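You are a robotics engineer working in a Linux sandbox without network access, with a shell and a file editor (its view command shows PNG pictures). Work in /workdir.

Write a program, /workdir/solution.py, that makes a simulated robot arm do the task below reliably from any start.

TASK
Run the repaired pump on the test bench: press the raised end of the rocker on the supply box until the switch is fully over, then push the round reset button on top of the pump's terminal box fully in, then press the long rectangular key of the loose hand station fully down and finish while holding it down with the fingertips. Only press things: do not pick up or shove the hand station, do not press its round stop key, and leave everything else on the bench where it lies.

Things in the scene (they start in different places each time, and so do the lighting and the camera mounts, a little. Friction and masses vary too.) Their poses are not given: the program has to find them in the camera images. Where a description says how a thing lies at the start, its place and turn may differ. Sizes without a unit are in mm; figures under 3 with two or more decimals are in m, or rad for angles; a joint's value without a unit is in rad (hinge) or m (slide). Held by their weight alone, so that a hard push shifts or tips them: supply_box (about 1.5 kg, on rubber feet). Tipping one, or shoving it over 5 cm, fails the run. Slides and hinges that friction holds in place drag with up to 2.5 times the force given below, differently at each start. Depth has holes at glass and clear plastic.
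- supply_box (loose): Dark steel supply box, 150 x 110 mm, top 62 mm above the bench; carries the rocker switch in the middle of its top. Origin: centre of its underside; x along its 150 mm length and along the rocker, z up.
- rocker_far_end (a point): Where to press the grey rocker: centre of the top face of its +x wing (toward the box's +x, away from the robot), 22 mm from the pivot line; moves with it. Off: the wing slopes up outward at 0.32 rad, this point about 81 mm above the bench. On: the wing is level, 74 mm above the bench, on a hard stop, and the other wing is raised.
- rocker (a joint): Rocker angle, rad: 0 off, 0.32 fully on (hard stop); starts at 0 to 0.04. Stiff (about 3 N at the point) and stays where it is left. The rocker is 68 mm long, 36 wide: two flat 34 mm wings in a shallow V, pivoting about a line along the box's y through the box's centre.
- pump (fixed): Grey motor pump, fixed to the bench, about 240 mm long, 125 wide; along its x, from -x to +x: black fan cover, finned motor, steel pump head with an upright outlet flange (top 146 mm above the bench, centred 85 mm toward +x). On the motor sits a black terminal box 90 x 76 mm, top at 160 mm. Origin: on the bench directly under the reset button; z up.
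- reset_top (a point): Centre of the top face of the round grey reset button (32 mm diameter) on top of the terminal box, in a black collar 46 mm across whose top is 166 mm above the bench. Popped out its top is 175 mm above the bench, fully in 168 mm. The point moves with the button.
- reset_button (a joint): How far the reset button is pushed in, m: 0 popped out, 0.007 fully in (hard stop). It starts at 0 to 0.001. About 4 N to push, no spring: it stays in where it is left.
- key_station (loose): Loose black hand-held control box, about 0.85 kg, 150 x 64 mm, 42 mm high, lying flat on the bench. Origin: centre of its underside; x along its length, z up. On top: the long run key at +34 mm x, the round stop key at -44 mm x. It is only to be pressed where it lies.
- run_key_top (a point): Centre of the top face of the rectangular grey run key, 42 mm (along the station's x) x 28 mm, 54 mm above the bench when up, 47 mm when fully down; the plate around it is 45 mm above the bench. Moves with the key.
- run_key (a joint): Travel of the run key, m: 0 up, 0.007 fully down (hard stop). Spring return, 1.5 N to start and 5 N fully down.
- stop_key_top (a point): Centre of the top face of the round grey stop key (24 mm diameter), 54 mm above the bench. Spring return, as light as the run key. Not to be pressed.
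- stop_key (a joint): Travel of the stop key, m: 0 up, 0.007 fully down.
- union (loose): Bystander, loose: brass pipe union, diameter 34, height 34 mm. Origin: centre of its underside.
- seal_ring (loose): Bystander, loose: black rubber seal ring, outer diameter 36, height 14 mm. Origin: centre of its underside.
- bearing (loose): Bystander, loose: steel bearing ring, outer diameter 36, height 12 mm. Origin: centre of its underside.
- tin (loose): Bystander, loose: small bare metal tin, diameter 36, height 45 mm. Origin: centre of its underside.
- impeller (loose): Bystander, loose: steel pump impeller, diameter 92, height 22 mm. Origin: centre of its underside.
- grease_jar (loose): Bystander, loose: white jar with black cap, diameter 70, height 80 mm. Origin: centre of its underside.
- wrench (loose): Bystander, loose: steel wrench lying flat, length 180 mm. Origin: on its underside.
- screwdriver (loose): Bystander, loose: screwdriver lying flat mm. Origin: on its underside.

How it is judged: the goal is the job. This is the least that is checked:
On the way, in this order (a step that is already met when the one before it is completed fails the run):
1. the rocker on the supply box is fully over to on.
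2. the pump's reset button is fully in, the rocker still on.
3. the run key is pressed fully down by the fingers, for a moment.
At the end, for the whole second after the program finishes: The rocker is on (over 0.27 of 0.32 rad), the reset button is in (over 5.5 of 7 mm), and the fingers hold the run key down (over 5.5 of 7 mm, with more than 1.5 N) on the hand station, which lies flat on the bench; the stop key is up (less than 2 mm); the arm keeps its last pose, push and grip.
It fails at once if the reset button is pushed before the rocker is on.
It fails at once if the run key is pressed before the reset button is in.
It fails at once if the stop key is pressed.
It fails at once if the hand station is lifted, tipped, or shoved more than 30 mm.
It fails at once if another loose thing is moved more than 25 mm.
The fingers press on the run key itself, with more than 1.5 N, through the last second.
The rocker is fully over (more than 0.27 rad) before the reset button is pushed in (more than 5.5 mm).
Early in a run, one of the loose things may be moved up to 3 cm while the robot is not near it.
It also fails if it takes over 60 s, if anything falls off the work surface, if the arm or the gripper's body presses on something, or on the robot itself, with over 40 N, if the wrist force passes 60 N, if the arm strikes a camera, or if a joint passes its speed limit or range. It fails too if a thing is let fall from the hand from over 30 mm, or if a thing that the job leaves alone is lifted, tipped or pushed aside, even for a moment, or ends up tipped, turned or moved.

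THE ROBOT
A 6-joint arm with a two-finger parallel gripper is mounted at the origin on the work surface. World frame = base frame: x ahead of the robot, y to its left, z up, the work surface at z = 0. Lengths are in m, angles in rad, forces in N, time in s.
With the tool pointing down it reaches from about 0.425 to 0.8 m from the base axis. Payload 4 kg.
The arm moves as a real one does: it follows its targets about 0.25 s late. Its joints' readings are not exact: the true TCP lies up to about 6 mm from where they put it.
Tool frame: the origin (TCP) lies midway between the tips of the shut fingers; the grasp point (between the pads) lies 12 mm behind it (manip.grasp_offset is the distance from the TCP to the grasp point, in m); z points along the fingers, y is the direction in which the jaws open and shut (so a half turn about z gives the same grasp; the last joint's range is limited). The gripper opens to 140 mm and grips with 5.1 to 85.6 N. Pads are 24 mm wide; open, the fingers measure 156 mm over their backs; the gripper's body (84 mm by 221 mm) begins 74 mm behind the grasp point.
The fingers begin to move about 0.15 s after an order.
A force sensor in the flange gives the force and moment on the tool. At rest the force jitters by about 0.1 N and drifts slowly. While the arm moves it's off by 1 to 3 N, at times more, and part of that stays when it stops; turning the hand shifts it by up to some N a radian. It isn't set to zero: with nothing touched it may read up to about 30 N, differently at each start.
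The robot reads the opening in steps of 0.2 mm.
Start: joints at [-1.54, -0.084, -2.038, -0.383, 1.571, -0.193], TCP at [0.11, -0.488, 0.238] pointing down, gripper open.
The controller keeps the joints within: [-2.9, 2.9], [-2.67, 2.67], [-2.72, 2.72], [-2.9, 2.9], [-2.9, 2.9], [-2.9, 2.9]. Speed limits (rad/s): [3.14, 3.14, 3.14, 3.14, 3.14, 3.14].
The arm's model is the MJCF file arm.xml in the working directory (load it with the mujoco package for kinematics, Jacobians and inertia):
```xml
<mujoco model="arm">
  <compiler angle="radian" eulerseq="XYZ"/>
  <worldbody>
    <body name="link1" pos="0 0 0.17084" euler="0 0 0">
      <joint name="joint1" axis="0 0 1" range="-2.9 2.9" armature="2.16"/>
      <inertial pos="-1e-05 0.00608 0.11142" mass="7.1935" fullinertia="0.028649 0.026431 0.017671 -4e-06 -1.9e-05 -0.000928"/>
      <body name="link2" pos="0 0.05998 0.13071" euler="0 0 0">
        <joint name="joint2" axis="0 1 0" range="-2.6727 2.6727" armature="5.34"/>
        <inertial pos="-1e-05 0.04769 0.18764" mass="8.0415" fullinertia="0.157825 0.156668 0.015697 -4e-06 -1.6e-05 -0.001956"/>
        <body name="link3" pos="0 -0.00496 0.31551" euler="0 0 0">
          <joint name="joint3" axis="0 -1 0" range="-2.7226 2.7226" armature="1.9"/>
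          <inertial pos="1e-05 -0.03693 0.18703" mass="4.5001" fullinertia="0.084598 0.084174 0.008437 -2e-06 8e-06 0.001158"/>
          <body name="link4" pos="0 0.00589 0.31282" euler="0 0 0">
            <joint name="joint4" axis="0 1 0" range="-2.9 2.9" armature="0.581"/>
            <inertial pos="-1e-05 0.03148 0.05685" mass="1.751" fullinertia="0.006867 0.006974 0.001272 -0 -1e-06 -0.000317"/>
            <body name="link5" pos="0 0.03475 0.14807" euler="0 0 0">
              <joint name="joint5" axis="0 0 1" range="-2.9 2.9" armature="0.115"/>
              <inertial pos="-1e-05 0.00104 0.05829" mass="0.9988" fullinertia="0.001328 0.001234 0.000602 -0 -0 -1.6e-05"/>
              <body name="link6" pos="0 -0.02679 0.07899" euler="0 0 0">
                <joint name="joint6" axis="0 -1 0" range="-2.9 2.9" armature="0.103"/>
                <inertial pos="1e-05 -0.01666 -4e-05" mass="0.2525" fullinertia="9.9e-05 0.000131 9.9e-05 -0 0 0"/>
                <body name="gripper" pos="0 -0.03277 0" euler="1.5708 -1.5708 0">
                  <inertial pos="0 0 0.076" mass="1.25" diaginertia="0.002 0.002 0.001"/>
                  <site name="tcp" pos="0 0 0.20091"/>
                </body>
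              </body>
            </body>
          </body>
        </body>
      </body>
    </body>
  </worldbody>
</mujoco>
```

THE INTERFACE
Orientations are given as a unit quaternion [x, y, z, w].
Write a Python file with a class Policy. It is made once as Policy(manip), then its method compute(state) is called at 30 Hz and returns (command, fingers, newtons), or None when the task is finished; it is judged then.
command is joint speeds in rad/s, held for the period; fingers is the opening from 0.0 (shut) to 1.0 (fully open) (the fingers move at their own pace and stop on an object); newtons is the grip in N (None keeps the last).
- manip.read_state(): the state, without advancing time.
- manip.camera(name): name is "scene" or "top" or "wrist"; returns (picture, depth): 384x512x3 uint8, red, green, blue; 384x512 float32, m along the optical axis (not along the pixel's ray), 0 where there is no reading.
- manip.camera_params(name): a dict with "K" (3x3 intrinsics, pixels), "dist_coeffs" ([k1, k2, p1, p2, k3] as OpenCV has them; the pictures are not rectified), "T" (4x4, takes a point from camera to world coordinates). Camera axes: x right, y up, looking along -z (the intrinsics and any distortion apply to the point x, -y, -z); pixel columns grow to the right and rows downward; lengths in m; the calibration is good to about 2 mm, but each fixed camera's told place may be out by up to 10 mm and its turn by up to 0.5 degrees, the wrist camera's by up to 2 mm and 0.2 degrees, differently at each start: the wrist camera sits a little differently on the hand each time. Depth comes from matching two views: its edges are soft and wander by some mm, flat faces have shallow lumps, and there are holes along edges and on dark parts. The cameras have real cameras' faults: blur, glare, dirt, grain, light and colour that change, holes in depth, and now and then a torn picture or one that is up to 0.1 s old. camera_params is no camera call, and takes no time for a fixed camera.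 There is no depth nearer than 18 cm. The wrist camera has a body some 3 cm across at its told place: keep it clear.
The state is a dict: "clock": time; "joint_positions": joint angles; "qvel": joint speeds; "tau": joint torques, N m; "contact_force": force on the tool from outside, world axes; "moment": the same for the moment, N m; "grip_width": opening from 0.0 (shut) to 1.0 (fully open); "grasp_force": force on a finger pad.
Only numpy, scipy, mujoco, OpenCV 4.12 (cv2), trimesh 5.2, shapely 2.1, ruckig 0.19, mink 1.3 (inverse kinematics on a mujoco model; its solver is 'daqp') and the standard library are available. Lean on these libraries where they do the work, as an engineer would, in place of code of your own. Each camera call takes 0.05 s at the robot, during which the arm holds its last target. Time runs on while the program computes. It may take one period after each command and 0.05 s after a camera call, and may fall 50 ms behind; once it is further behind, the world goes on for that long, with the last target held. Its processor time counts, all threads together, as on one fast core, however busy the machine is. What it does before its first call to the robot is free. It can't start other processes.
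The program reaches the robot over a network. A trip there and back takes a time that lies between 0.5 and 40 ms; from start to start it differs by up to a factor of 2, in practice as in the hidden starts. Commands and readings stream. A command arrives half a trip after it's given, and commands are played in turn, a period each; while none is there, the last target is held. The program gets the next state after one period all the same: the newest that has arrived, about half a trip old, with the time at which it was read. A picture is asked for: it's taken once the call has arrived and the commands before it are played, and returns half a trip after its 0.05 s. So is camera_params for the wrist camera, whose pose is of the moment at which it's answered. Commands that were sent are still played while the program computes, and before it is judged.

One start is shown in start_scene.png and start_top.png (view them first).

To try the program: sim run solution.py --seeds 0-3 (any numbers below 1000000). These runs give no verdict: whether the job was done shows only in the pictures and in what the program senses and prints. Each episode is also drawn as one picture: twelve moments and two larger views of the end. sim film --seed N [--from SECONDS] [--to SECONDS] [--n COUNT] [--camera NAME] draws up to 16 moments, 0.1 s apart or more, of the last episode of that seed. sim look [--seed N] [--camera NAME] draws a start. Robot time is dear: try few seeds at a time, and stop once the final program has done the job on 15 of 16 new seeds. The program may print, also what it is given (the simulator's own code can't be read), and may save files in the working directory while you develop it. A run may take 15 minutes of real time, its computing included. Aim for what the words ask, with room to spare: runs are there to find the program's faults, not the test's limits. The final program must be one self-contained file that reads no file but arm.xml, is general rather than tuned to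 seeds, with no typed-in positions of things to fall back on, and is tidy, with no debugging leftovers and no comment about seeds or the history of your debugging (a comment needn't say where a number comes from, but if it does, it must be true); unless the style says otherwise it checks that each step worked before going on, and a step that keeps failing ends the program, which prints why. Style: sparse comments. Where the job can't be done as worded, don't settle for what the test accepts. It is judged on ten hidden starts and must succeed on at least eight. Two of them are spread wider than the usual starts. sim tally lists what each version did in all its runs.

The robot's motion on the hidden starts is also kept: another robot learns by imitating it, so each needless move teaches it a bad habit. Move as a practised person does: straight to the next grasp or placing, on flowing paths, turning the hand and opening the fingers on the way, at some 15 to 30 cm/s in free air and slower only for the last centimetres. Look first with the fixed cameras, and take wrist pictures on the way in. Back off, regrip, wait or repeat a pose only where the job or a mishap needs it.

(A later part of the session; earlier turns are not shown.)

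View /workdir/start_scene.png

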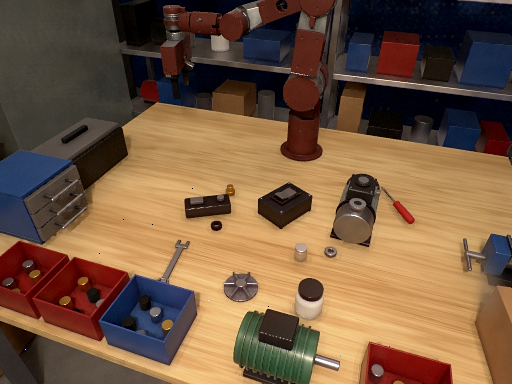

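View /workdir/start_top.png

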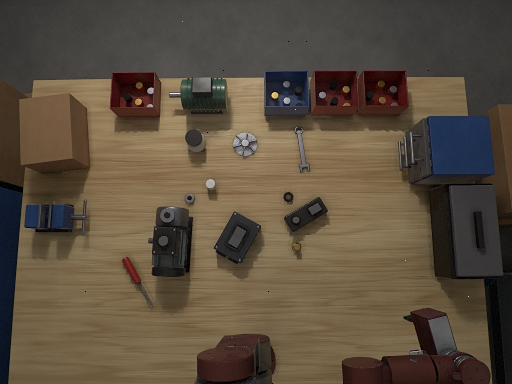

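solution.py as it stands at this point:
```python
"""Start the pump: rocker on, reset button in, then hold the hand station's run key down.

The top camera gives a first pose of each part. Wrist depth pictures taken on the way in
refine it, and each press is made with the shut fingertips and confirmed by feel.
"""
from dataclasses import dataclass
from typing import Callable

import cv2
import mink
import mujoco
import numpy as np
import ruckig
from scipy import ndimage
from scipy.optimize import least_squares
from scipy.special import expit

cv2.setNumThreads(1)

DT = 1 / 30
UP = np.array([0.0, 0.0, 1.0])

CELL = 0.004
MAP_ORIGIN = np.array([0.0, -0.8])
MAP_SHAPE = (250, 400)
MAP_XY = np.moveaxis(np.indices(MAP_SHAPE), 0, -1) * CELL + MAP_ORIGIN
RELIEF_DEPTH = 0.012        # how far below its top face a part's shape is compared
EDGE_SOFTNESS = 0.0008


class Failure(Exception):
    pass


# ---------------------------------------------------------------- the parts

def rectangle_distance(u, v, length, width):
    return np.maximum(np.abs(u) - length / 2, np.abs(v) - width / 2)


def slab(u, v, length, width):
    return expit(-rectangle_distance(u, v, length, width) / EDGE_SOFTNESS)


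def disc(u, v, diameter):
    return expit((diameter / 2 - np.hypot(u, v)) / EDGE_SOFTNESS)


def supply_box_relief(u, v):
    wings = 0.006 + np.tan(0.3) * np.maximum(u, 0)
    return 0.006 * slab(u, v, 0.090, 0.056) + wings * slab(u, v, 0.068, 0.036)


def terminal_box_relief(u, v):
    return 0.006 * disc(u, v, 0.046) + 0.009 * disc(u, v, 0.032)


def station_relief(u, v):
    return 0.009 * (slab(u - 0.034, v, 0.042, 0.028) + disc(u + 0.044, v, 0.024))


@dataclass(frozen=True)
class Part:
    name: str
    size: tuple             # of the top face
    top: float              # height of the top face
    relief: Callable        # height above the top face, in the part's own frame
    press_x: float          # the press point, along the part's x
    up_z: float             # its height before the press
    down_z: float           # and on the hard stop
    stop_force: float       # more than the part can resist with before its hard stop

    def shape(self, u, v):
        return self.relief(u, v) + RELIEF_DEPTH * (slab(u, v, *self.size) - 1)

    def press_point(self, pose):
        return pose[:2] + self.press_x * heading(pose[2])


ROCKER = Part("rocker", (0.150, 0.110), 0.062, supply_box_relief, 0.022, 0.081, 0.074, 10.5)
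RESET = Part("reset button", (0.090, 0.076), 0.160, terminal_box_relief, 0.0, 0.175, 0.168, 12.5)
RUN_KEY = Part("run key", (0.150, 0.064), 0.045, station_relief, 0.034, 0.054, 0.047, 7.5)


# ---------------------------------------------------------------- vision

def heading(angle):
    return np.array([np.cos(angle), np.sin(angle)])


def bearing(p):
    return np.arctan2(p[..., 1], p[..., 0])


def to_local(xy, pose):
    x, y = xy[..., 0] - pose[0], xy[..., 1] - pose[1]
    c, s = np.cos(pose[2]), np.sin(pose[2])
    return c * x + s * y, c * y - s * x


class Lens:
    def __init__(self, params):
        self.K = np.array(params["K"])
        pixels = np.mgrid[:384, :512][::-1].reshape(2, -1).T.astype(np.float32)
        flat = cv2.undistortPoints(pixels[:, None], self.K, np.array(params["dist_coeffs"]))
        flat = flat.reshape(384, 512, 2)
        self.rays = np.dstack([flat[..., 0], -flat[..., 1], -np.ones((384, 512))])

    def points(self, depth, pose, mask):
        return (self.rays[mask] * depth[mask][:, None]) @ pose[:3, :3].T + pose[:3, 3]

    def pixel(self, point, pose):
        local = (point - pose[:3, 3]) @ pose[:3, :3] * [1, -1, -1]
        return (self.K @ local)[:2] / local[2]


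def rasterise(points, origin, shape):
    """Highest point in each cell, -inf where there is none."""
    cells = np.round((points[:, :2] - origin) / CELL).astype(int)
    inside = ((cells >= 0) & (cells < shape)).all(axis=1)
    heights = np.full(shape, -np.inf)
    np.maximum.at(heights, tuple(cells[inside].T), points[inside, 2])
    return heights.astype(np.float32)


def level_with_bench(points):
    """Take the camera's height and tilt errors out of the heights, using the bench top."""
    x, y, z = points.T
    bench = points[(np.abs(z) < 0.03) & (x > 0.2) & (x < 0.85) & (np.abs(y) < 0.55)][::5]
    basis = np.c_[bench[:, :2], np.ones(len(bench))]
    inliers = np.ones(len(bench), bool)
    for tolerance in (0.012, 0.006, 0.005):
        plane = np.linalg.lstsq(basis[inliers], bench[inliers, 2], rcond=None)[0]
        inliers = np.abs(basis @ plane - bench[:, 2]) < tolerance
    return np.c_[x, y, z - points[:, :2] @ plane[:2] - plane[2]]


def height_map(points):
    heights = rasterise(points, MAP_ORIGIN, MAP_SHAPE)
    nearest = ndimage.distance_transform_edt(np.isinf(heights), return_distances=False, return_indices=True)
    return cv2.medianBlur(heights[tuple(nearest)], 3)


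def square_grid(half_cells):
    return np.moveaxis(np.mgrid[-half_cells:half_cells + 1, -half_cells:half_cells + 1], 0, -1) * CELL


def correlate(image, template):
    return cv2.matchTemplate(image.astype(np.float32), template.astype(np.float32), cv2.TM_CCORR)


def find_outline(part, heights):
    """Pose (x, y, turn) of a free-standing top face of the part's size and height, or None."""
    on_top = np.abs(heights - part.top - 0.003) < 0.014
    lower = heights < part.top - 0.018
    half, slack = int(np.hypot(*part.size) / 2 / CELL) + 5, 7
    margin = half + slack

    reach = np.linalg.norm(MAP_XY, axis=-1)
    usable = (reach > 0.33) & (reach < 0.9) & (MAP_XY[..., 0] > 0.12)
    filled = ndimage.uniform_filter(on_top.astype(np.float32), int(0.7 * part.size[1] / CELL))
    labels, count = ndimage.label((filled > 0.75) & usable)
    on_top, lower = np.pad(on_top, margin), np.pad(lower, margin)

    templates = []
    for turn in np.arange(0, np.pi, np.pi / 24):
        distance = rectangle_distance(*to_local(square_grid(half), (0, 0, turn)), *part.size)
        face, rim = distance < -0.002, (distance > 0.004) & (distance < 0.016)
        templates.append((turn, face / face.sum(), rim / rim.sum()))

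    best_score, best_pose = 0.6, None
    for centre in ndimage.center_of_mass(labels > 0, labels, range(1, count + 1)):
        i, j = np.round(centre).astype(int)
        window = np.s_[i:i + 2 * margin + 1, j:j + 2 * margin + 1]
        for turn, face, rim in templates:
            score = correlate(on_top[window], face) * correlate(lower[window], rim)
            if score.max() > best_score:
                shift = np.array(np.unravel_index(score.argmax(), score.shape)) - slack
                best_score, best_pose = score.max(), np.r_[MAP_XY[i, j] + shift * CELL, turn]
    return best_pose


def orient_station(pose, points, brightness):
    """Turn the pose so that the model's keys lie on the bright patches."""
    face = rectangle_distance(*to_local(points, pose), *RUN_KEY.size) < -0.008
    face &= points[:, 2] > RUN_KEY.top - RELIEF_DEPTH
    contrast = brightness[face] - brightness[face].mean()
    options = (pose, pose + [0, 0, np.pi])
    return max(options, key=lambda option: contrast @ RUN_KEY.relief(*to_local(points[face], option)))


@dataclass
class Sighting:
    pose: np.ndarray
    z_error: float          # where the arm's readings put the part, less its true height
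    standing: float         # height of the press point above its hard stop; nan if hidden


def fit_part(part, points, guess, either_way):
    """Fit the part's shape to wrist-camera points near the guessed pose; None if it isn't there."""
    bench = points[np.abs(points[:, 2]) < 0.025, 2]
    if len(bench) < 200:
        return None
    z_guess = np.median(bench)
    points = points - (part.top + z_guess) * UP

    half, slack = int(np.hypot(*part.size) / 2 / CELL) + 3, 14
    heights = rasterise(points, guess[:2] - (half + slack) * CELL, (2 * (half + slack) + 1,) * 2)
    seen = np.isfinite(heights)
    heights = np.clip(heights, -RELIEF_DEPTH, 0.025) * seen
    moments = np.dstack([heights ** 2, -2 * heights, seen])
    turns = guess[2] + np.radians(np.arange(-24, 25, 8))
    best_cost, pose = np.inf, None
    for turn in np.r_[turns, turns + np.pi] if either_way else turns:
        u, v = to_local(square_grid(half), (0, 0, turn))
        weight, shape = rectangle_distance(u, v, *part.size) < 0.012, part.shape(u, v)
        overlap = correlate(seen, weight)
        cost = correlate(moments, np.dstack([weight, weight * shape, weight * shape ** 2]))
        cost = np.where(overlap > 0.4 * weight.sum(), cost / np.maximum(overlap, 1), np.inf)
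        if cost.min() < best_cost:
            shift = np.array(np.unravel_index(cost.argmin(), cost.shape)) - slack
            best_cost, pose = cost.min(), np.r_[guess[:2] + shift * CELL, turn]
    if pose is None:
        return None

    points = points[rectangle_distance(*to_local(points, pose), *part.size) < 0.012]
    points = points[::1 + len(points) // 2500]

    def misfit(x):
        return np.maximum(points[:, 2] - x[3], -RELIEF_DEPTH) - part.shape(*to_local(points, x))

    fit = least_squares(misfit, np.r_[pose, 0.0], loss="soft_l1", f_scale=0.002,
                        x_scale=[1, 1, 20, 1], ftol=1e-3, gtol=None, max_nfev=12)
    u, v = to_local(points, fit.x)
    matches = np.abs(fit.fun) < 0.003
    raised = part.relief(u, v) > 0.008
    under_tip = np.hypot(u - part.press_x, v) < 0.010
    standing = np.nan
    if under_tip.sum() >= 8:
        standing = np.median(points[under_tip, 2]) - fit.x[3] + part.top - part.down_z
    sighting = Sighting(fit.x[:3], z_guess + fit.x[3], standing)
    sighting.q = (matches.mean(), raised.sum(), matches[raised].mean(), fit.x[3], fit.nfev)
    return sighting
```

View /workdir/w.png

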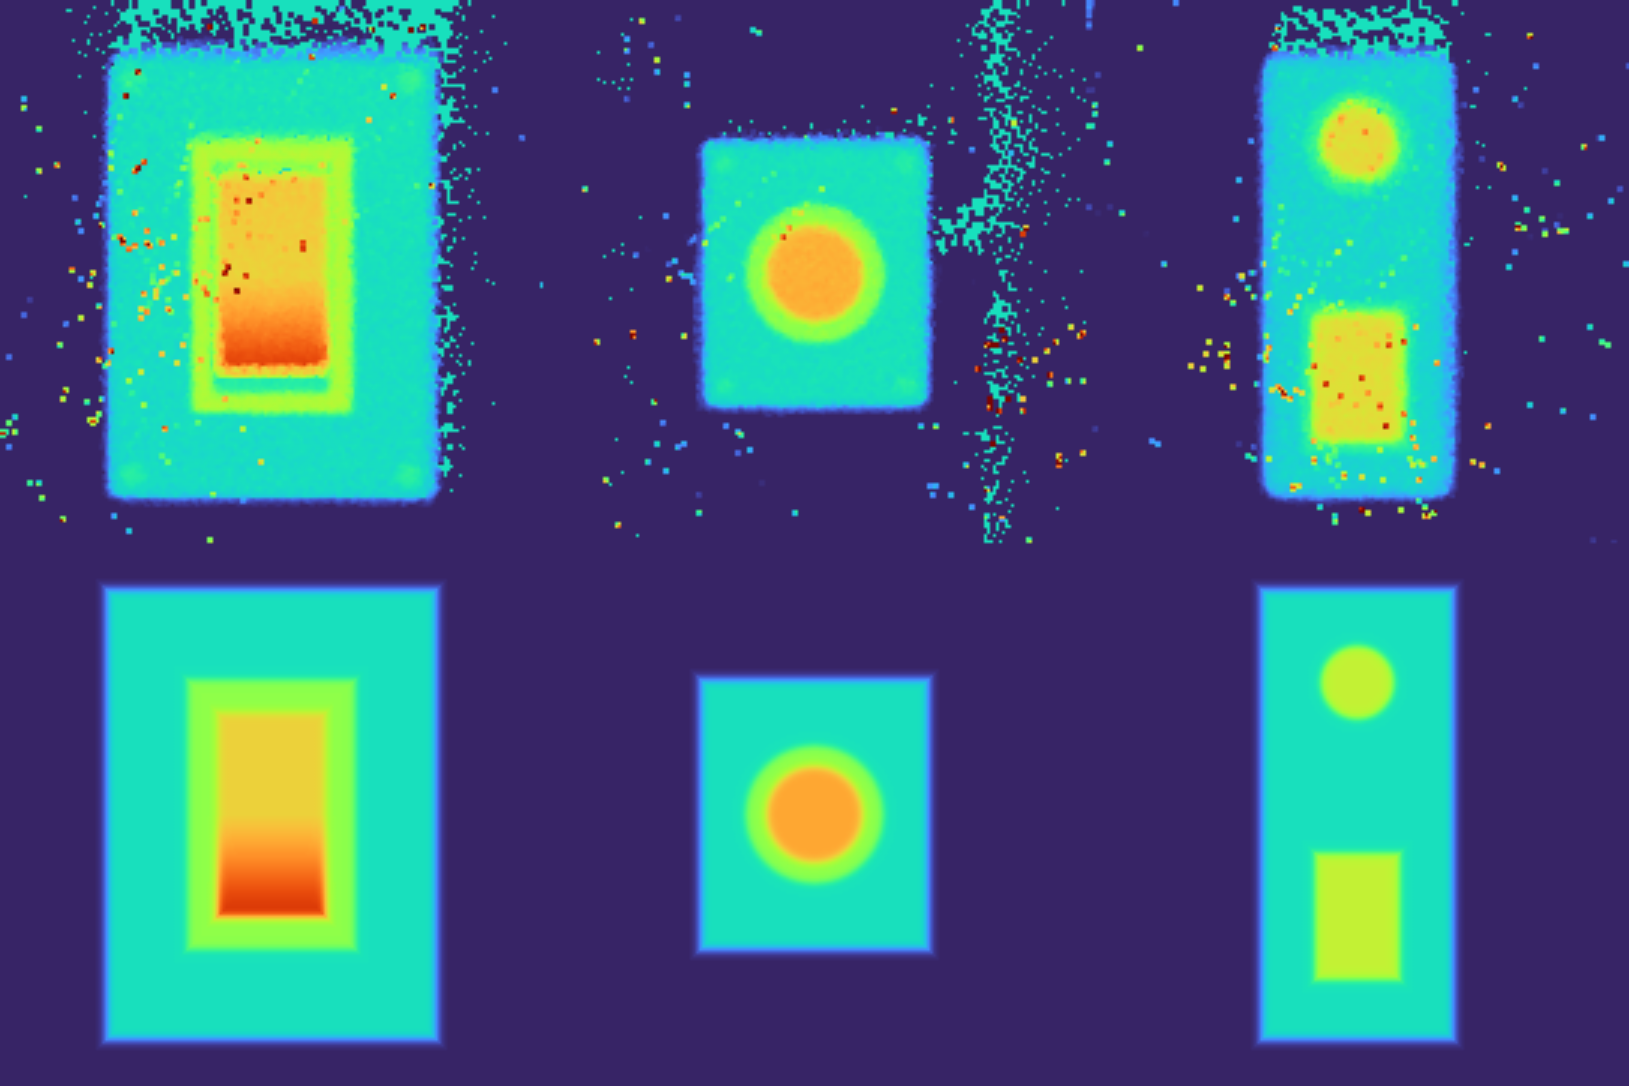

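```bash
cd /workdir; python - <<'E'
s=open('solution.py').read()
def rep(a,b):
    global s
    assert s.count(a)==1,a
    s=s.replace(a,b)
rep('''EDGE_SOFTNESS = 0.0008
''','''EDGE_SOFTNESS = 0.0008

PICTURE_AGE = 0.055         # of a picture when its call returns
FINGER_DEPTH = 0.205        # anything nearer the wrist camera is the hand itself
LOOK_DISTANCES = (0.14, 0.08, 0.035)    # path left to the gate at each wrist picture
AGREEMENT = 0.004

HAND_SIZE = (0.084, 0.221)
HAND_UNDERSIDE = 0.07       # above the fingertips
MIN_RADIUS = 0.45
GATE_HEIGHT = 0.015         # the fingers go no nearer to a part until it is sighted
TRAVEL_SPEED = 0.28
LIFT_OFF_SPEED = 0.06
CREEP_SPEED = 0.005         # the arm is stiff and late, so hard stops are met slowly
GRIP_FORCE = 30.0
ATTEMPTS = 3
''')
rep('''    return 0.009 * (slab(u - 0.034, v, 0.042, 0.028) + disc(u + 0.044, v, 0.024))''',
'''    plates = slab(u - 0.034, v, 0.048, 0.034) + disc(u + 0.044, v, 0.032)
    keys = slab(u - 0.034, v, 0.042, 0.028) + disc(u + 0.044, v, 0.024)
    return 0.003 * plates + 0.009 * keys''')
rep('(0.150, 0.064), 0.045,','(0.150, 0.064), 0.042,')
rep('def level_with_bench(points):\n    """Take the camera\'s height and tilt errors out of the heights, using the bench top."""',
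    'def level_with_bench(points, camera_height):\n    """Take out a fixed camera\'s height and tilt errors, using the bench top."""')
rep('''    return np.c_[x, y, z - points[:, :2] @ plane[:2] - plane[2]]''',
'''    z = z - points[:, :2] @ plane[:2] - plane[2]
    return np.c_[points[:, :2] + np.outer(z - camera_height, plane[:2]), z]''')
rep('''def height_map(points):
    heights = rasterise(points, MAP_ORIGIN, MAP_SHAPE)
    nearest = ndimage.distance_transform_edt(np.isinf(heights), return_distances=False, return_indices=True)
    return cv2.medianBlur(heights[tuple(nearest)], 3)
''','''def height_map(points):
    """Heights over the bench with the holes filled, and which cells were really seen."""
    heights = rasterise(points, MAP_ORIGIN, MAP_SHAPE)
    holes = np.isinf(heights)
    nearest = ndimage.distance_transform_edt(holes, return_distances=False, return_indices=True)
    return cv2.medianBlur(heights[tuple(nearest)], 3), ~holes
''')
rep('reach < 0.9)','reach < 0.85)')
rep('part.top - 0.003) < 0.014','part.top - 0.004) < 0.014')
rep('+ 3, 14','+ 3, 16')
rep('def fit_part(part, points, guess, either_way):\n    """Fit the part\'s shape to wrist-camera points near the guessed pose; None if it isn\'t there."""',
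'''def fit_part(part, points, guess, untouched):
    """Fit the part's shape to wrist-camera points near the guessed pose; None if it isn't there.

    An untouched part must match in every feature and may lie either way round.
    """''')
rep("np.r_[turns, turns + np.pi] if either_way else turns","np.r_[turns, turns + np.pi] if untouched and part.press_x else turns")
s=s[:s.index('    u, v = to_local(points, fit.x)')]+'''    u, v = to_local(points, fit.x)
    matches = np.abs(fit.fun) < 0.003
    raised = part.relief(u, v) > 0.008
    z_error = z_guess + fit.x[3]
    if matches.mean() < 0.72 or raised.sum() < 40 or abs(z_error) > 0.012:
        return None
    if untouched and matches[raised].mean() < 0.62:
        return None

    under_tip = points[np.hypot(u - part.press_x, v) < 0.010, 2]
    standing = part.up_z - part.down_z
    if len(under_tip) >= 8:
        standing = np.median(under_tip) - fit.x[3] + part.top - part.down_z
    return Sighting(fit.x[:3], z_error, standing)


# ---------------------------------------------------------------- motion

def wrap(angle):
    return (angle + np.pi) % (2 * np.pi) - np.pi


class Obstacles:
    """What stands on the bench, as points (x, y, height)."""

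    def __init__(self, heights, seen, parked_at):
        points = np.dstack([MAP_XY, heights])[::2, ::2][(seen & (heights > 0.03))[::2, ::2]]
        along = np.clip(points[:, :2] @ parked_at / (parked_at @ parked_at), 0, 1)
        off_the_arm = np.linalg.norm(points[:, :2] - np.outer(along, parked_at), axis=1) > 0.2
        self.points = points[off_the_arm & (np.linalg.norm(points[:, :2], axis=1) < 0.95)]

    def clear_yaw(self, xy, z, preferred, gap):
        """The hand turn nearest the preferred one that leaves its body the gap all round."""
        tall = self.points[self.points[:, 2] > z + HAND_UNDERSIDE - 0.015]

        def cost(yaw):
            room = rectangle_distance(*to_local(tall, (*xy, yaw)), *HAND_SIZE).min(initial=gap)
            return abs(yaw - preferred) + 60 * (gap - room)

        options = preferred + np.radians(np.arange(-180, 181, 6))
        return min(options[np.abs(wrap(options - bearing(xy))) < 1.8], key=cost)

    def safe_height(self, xy, yaw):
        u, v = to_local(self.points, (*xy, yaw))
        under_fingers = self.points[np.hypot(u, v) < 0.05, 2]
        under_body = self.points[rectangle_distance(u, v, *HAND_SIZE) < 0.025, 2]
        return max(under_fingers.max(initial=0) + 0.035, under_body.max(initial=0) + 0.02 - HAND_UNDERSIDE)


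def plan_arc(start, end, obstacles, lift):
    """Poses (x, y, z, yaw) on the shortest clear arc that comes straight down on to the end."""
    t = np.linspace(0, 1, 61)
    poses = start + np.outer(t * t * (3 - 2 * t), end - start)

    radius = np.linalg.norm(poses[:, :2], axis=1)
    bow = radius[0] + t * t * (3 - 2 * t) * (radius[-1] - radius[0]) - radius
    shortfall = min(MIN_RADIUS, radius[0], radius[-1]) - radius
    share = np.clip(shortfall / np.maximum(bow, 1e-6), 0, 1).max()
    poses[:, :2] *= (1 + share * bow / radius)[:, None]

    floor = np.interp(t, t[::2], [obstacles.safe_height(p[:2], p[3]) for p in poses[::2]])
    for tip in (start, end):
        floor = np.minimum(floor, tip[2] + 3 * np.linalg.norm(poses[:, :2] - tip[:2], axis=1) - 1e-6)

    rise, drop = np.meshgrid(np.arange(0.04 if lift else 0, 0.3, 0.02), np.arange(0.08, 0.3, 0.02))
    z = poses[:, 2] + np.outer(rise, 3 * t * (1 - t) ** 2) + np.outer(drop, 3 * t * t * (1 - t))
    length = np.hypot(np.diff(z), np.linalg.norm(np.diff(poses[:, :2], axis=0), axis=1)).sum(axis=1)
    poses[:, 2] = z[np.argmin(length + 100 * np.maximum(floor - z, 0).max(axis=1))]
    return poses


class Route:
    """Jerk-limited travel along a line of poses, with a sideways shift that may change on the way."""

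    def __init__(self, poses, speed=0.0):
        self.poses = np.array(poses)
        self.marks = np.r_[0, np.cumsum(np.linalg.norm(np.diff(self.poses[:, :3], axis=0), axis=1))]
        self.planner = ruckig.Ruckig(4, DT)
        self.input, self.output = ruckig.InputParameter(4), ruckig.OutputParameter(4)
        self.input.synchronization = ruckig.Synchronization.No
        self.input.max_velocity = [TRAVEL_SPEED, 0.12, 0.12, 1.2]
        self.input.max_acceleration = [0.7, 0.5, 0.5, 4.0]
        self.input.min_acceleration = [-0.5, -0.5, -0.5, -4.0]
        self.input.max_jerk = [5.0, 4.0, 4.0, 30.0]
        self.input.current_velocity = [speed, 0, 0, 0]
        self.shift = np.zeros(3)        # x, y, yaw

    @property
    def travelled(self):
        return self.input.current_position[0]

    @property
    def shift_done(self):
        return (np.abs(self.shift - self.input.current_position[1:]) < [0.002, 0.002, 0.1]).all()

    def advance(self, stop_at):
        self.input.target_position = [stop_at, *self.shift]
        self.planner.update(self.input, self.output)
        self.output.pass_to_input(self.input)
        distance, dx, dy, dyaw = self.input.current_position
        return np.array([np.interp(distance, self.marks, axis) for axis in self.poses.T]) + [dx, dy, 0, dyaw]


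class Arm:
    """Turns tool-down poses (x, y, z, yaw) into joint speeds."""

    def __init__(self):
        self.model = mujoco.MjModel.from_xml_path("arm.xml")
        self.data = mujoco.MjData(self.model)
        self.target = mink.Configuration(self.model)
        self.task = mink.FrameTask("tcp", "site", position_cost=1.0, orientation_cost=0.3)
        speeds = {self.model.joint(i).name: 2.0 for i in range(self.model.njnt)}
        self.limits = [mink.ConfigurationLimit(self.model, min_distance_from_limits=0.03),
                       mink.VelocityLimit(self.model, speeds)]
        self.pose = None

    def tool_frame(self, joints):
        self.data.qpos[:] = joints
        mujoco.mj_kinematics(self.model, self.data)
        frame = np.eye(4)
        frame[:3, :3] = self.data.site("tcp").xmat.reshape(3, 3)
        frame[:3, 3] = self.data.site("tcp").xpos
        return frame

    def start_from(self, joints):
        self.target.update(np.array(joints))
        frame = self.tool_frame(joints)
        self.pose = np.r_[frame[:3, 3], bearing(frame[:3, 0])]

    def go(self, pose):
        self.pose = np.array(pose)
        rotation = mink.SO3.from_z_radians(pose[3]) @ mink.SO3.from_x_radians(np.pi)
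        self.task.set_target(mink.SE3.from_rotation_and_translation(rotation, self.pose[:3]))
        speeds = mink.solve_ik(self.target, [self.task], DT, "daqp", damping=1e-5, limits=self.limits)
        self.target.integrate_inplace(speeds, DT)
        return speeds

    def move_up(self, distance):
        return self.go(self.pose + [0, 0, distance, 0])


# ---------------------------------------------------------------- the job

class Policy:
    def __init__(self, manip):
        self.manip = manip
        self.arm = Arm()
        self.lenses = {name: Lens(manip.camera_params(name)) for name in ("top", "wrist")}
        self.state = None
        self.camera_mount = None
        self.obstacles = None
        self.poses = {}
        self.felt_z_error = None    # from the last hard stop; better than the camera's
        self.steps = self.job()

    def compute(self, state):
        self.state = state
        try:
            return next(self.steps), 0.0, GRIP_FORCE
        except StopIteration:
            return None
        except Failure as reason:
            print(f"Giving up: {reason}")
            return None

    @property
    def tool(self):
        return self.arm.tool_frame(self.state["joint_positions"])

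    @property
    def force(self):
        return self.state["contact_force"][2]

    def job(self):
        self.camera_mount = np.linalg.inv(self.tool) @ self.manip.camera_params("wrist")["T"]
        # The arm shifts by some mm once it is commanded; it settles during the first look.
        settled_at = self.state["clock"] + 0.6
        yield np.zeros(6)
        self.survey()
        while self.state["clock"] < settled_at:
            yield np.zeros(6)
        self.arm.start_from(self.state["joint_positions"])

        yield from self.operate(ROCKER, lift=False)
        yield from self.operate(RESET, lift=True)
        yield from self.operate(RUN_KEY, lift=True)

    def survey(self):
        for _ in range(2 * ATTEMPTS):
            camera = np.array(self.manip.camera_params("top")["T"])
            picture, depth = self.manip.camera("top")
            points = level_with_bench(self.lenses["top"].points(depth, camera, depth > 0), camera[2, 3])
            heights, seen = height_map(points)
            self.poses = {part: find_outline(part, heights) for part in (ROCKER, RESET, RUN_KEY)}
            missing = [part.name for part, pose in self.poses.items() if pose is None]
            if not missing:
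                break
        else:
            raise Failure(f"the top camera does not show the {' or the '.join(missing)}")

        box = self.poses[ROCKER]
        if heading(box[2]) @ box[:2] < 0:
            box[2] += np.pi
        self.poses[RUN_KEY] = orient_station(self.poses[RUN_KEY], points, picture[depth > 0].mean(axis=1))
        self.obstacles = Obstacles(heights, seen, self.tool[:2, 3])

    def operate(self, part, lift):
        untouched = True
        for _ in range(ATTEMPTS):
            route, gate = self.plan_route(part, lift)
            sighting = yield from self.approach(part, route, gate, untouched)
            if sighting is None:
                problem = "the wrist camera could not fix its place"
            else:
                untouched = part is RUN_KEY
                problem = yield from self.press(part, route, gate, sighting)
                if problem is None:
                    return
            print(f"{part.name}: {problem}")
            yield from self.back_off()
            lift = False
        raise Failure(f"the {part.name} was not pressed in {ATTEMPTS} attempts")

    def plan_route(self, part, lift):
        """A route down through the press point, and the distance along it to the gate."""
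        start = self.arm.pose
        xy = part.press_point(self.poses[part])
        carried_yaw = start[3] + wrap(bearing(xy) - bearing(start))
        end = np.r_[xy, part.up_z + GATE_HEIGHT, self.obstacles.clear_yaw(xy, part.down_z, carried_yaw, 0.05)]
        if lift:
            poses = [start, *plan_arc(start + [0, 0, 0.012, 0], end, self.obstacles, lift)]
        else:
            poses = plan_arc(start, end, self.obstacles, lift)
        route = Route([*poses, end - [0, 0, 0.05, 0]], LIFT_OFF_SPEED if lift else 0.0)
        return route, route.marks[-2]

    def approach(self, part, route, gate, untouched):
        """Travel until two wrist pictures agree on the part's place; returns the sighting or None."""
        end = route.poses[-1]
        looks = list(LOOK_DISTANCES)
        sightings = []
        last_look, spare_looks = -np.inf, 5
        while True:
            yield self.arm.go(route.advance(gate))
            left = gate - route.travelled
            if self.state["clock"] < last_look + 0.15:
                continue
            if looks and left < looks[0] and self.in_view(part):
                looks.pop(0)
            elif left > 0.001:
                continue
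            elif spare_looks:
                spare_looks -= 1
            else:
                return None

            last_look = self.state["clock"]
            sighting = self.look(part, untouched)
            if sighting is None:
                continue
            self.poses[part] = sighting.pose
            xy = part.press_point(sighting.pose)
            agreeing = [s for s in sightings if np.linalg.norm(part.press_point(s.pose) - xy) < AGREEMENT]
            sightings.append(sighting)
            yaw = self.obstacles.clear_yaw(xy, part.down_z, end[3] + route.shift[2], 0.025)
            route.shift = np.r_[xy - end[:2], yaw - end[3]]
            if agreeing:
                # A late picture on the way down makes the part seem too low.
                sighting.z_error = max(sighting.z_error, agreeing[-1].z_error)
                while not route.shift_done and gate - route.travelled < 0.3:
                    yield self.arm.go(route.advance(gate))
                return sighting

    def in_view(self, part):
        point = np.r_[part.press_point(self.poses[part]), part.up_z]
        camera = self.tool @ self.camera_mount
        column, row = self.lenses["wrist"].pixel(point, camera)
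        return 50 < column < 462 and 40 < row < 285 and camera[2, 3] - part.up_z > FINGER_DEPTH + 0.01

    def look(self, part, untouched):
        before = self.state
        depth = self.manip.camera("wrist")[1]
        after = self.manip.read_state()
        share = np.clip(1 - PICTURE_AGE / max(after["clock"] - before["clock"], 1e-3), 0, 1)
        joints = (1 - share) * before["joint_positions"] + share * after["joint_positions"]

        usable = np.zeros(depth.shape, bool)
        usable[::2, ::2] = depth[::2, ::2] > FINGER_DEPTH
        points = self.lenses["wrist"].points(depth, self.arm.tool_frame(joints) @ self.camera_mount, usable)
        return fit_part(part, points, self.poses[part], untouched)

    def press(self, part, route, gate, sighting):
        """Push down to the hard stop. Returns None if it felt right, or else what was wrong."""
        if self.felt_z_error is None:
            z_error, tolerance = sighting.z_error, 0.004
        else:
            z_error, tolerance = self.felt_z_error, 0.0025
        stop_z = part.down_z + z_error
        brake_at = gate + part.up_z + GATE_HEIGHT - (stop_z + 0.4 * tolerance)

        free, resistance = [self.force], []
        while True:
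            z = self.tool[2, 3]
            if z > part.up_z + z_error + 0.007:
                free.append(self.force)
            zero = np.median(free[-9:])
            if self.force - zero > part.stop_force:
                break
            if z < stop_z - tolerance:
                return "no hard stop where it should be"
            resistance.append((z, self.force - zero))
            pose = route.advance(brake_at)
            if route.travelled > gate:
                pose[2] = min(pose[2], self.arm.pose[2] - CREEP_SPEED * DT)
            yield self.arm.go(pose)

        if part is RUN_KEY and z < stop_z + tolerance:
            yield from self.bear_down(zero)
        else:
            yield self.arm.move_up(np.clip(z - self.arm.pose[2], 0, 0.004))
        if z > stop_z + tolerance:
            return "stopped above its hard stop"
        stroke = [force for height, force in resistance if 0.001 < height - z < 0.004]
        if sighting.standing > 0.003 and (not stroke or np.median(stroke) < 1.0):
            return "nothing gave way under the fingers"
        if part is RUN_KEY and self.force - zero < part.stop_force:
            return "the key is not held down"
        self.felt_z_error = z - part.down_z
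        return None

    def bear_down(self, zero):
        """Let the arm catch up with its target, easing the push into a firm but modest range."""
        for _ in range(round(0.5 / DT)):
            push = self.force - zero
            yield self.arm.move_up(2e-5 * (push - np.clip(push, 10.0, 16.0)))

    def back_off(self):
        route = Route([self.arm.pose, self.arm.pose + [0, 0, 0.1, 0]], LIFT_OFF_SPEED)
        while route.travelled < 0.099:
            yield self.arm.go(route.advance(0.1))
'''
rep("standing: float         # height of the press point above its hard stop; nan if hidden","standing: float         # height of the press point above its hard stop")
rep("while not route.shift_done and gate - route.travelled < 0.3:","while not route.shift_done:")
open('solution.py','w').write(s)
E
cat > hook.py <<'E'

import pickle as _pk, os as _os, time as _time
_Base=Policy
class Policy(_Base):
    def __init__(s,m):
        super().__init__(m); s.log=[]; s.ev=[]; s.ph=''; s.pics=[]
    def compute(s,st):
        r=super().compute(st)
        s.log.append((st,None if s.arm.pose is None else s.arm.pose.copy(),s.ph,None if r is None else r[0]))
        if r is None:
            name=f'logs/r{int(_time.time())%100000}_{_os.getpid()}.pkl'; print(name)
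            _pk.dump((s.log,s.ev,s.pics,s.obstacles.points if s.obstacles else None),open(name,'wb'))
        return r
    def plan_route(s,part,lift):
        s.ph='move '+part.name; r=super().plan_route(part,lift); s.route=r
        e=r[0].poses[-1]; print(f"{s.state['clock']:.2f} {part.name} at {e[:2].round(3)} delta {np.degrees(wrap(e[3]-bearing(e))):.0f} len {r[1]:.2f} zmax {r[0].poses[:,2].max():.3f}")
        return r
    def look(s,part,u):
        global fit_part
        f=fit_part
        def g(*a): s.pics.append((part.name,a[1].astype(np.float32),a[2].copy(),a[3])); return f(*a)
        fit_part=g; r=super().look(part,u); fit_part=f
        left=s.route[1]-s.route[0].travelled
        print(f"   look {s.state['clock']:.2f} left {left:.3f}", None if r is None else (((part.press_point(r.pose)-s.route[0].poses[-1][:2])*1e3).round(1).tolist(),round(float(r.z_error*1e3),1),round(float(r.standing*1e3),1)))
        return r
    def press(s,part,route,gate,sg):
        s.ph='press '+part.name; s.ev.append((part.name,part.press_point(sg.pose),part.up_z,part.down_z))
        r=yield from super().press(part,route,gate,sg)
        print(f"   pressed {s.state['clock']:.2f}",r,s.felt_z_error and round(s.felt_z_error*1e3,1))
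        return r
E
cat > go.sh <<'E'
cat solution.py hook.py > dev.py; rm -f logs/r*.pkl; sim run dev.py --seeds $1
E
sh go.sh 0-3
```

```text
seed 0: ran (15.14 s)
  peaks (forces smoothed over 0.04 s; joint_speed as a share of its limit): {'wrist_N': 20.0, 'joint_speed': 0.2}
  printed:
    0.63 rocker at [ 0.479 -0.427] delta -0 len 0.41 zmax 0.233
       look 1.93 left 0.126 ([-1.4, 0.9], -1.2, 6.6)
       look 2.17 left 0.080 ([-3.9, 0.2], -1.2, 7.1)
       pressed 5.19 None -3.7
    5.19 reset button at [ 0.5  -0.08] delta 0 len 0.44 zmax 0.233
       look 6.66 left 0.083 ([-7.8, -1.3], -0.8, 5.8)
       look 6.82 left 0.057 ([-7.9, 0.1], -1.2, 6.1)
       pressed 9.22 None -3.3
    9.22 run key at [0.492 0.324] delta 0 len 0.51 zmax 0.235
       look 10.75 left 0.133 ([-9.7, -5.2], -0.4, 6.8)
       look 11.01 left 0.077 ([-9.9, -5.4], -0.9, 6.8)
       pressed 13.83 None -3.7
    logs/r16359_11927.pkl
seed 1: ran (18.09 s)
  peaks (forces smoothed over 0.04 s; joint_speed as a share of its limit): {'wrist_N': 22.92, 'joint_speed': 0.2}
  printed:
    0.62 rocker at [0.565 0.093] delta -0 len 0.78 zmax 0.233
       look 3.32 left 0.104 ([6.3, 23.1], -6.1, 6.5)
       look 3.48 left 0.076 ([3.1, 0.6], -1.9, 6.1)
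       look 3.75 left 0.031 ([7.7, 12.8], -7.3, 6.2)
       look 4.12 left 0.001 ([2.2, -1.0], -2.5, 6.6)
       pressed 7.35 None -3.4
    7.35 reset button at [ 0.46  -0.296] delta 0 len 0.49 zmax 0.233
       look 8.92 left 0.104 ([1.5, -5.7], -2.7, 6.3)
       look 9.08 left 0.076 ([2.1, -4.9], -2.8, 6.6)
       pressed 11.75 None -3.5
    11.75 run key at [0.489 0.247] delta 0 len 0.65 zmax 0.243
       look 13.78 left 0.133 ([3.1, -2.6], -2.1, 6.5)
       look 14.05 left 0.077 ([3.0, -3.9], -2.4, 6.8)
       pressed 16.78 None -3.5
    logs/r16367_11928.pkl
seed 2: ran (16.47 s)
  peaks (forces smoothed over 0.04 s; joint_speed as a share of its limit): {'wrist_N': 23.06, 'joint_speed': 0.25}
  printed:
    0.63 rocker at [0.433 0.223] delta -0 len 0.88 zmax 0.237
       look 3.67 left 0.107 ([-2.7, 0.5], -2.3, 5.3)
       look 3.83 left 0.079 ([-2.2, -1.9], -2.1, 5.8)
       pressed 6.36 None -2.9
    6.36 reset button at [ 0.604 -0.012] delta -0 len 0.38 zmax 0.230
       look 7.56 left 0.099 ([-4.0, -2.2], -4.2, 6.4)
       look 7.72 left 0.071 ([-3.4, -3.4], -3.7, 6.5)
       pressed 10.58 None -3.8
    10.58 run key at [ 0.421 -0.399] delta 0 len 0.53 zmax 0.239
       look 12.18 left 0.134 ([-2.5, 0.7], -3.1, 7.0)
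       look 12.44 left 0.078 ([-2.8, 1.0], -3.2, 6.9)
       pressed 15.17 None -3.6
    logs/r16362_11934.pkl
seed 3: ran (18.28 s)
  peaks (forces smoothed over 0.04 s; joint_speed as a share of its limit): {'wrist_N': 19.52, 'joint_speed': 0.21}
  printed:
    0.63 rocker at [0.422 0.327] delta -0 len 0.99 zmax 0.233
       look 4.07 left 0.103 ([-6.2, 2.8], 0.4, 6.2)
       look 4.23 left 0.075 ([-6.0, 2.4], 0.2, 5.8)
       pressed 7.33 None -3.1
    7.33 reset button at [ 0.616 -0.336] delta -1 len 0.79 zmax 0.256
       look 9.87 left 0.134 ([-6.0, -2.8], -2.4, 6.2)
       look 10.12 left 0.078 ([-6.3, -3.0], -2.3, 6.3)
       pressed 13.02 None -4.4
    13.02 run key at [ 0.56  -0.046] delta -0 len 0.40 zmax 0.226
       look 14.15 left 0.137 ([-5.1, 2.1], -0.0, 6.5)
       look 14.45 left 0.072 ([-5.2, 0.2], 0.5, 6.5)
       pressed 16.98 None -3.5
    logs/r16365_11931.pkl
seed 0 drawn, picture: /workdir/pics/film_16_0.png
seed 1 drawn, picture: /workdir/pics/film_16_1.png
seed 2 drawn, picture: /workdir/pics/film_16_2.png
seed 3 drawn, picture: /workdir/pics/film_16_3.png
4 run
```

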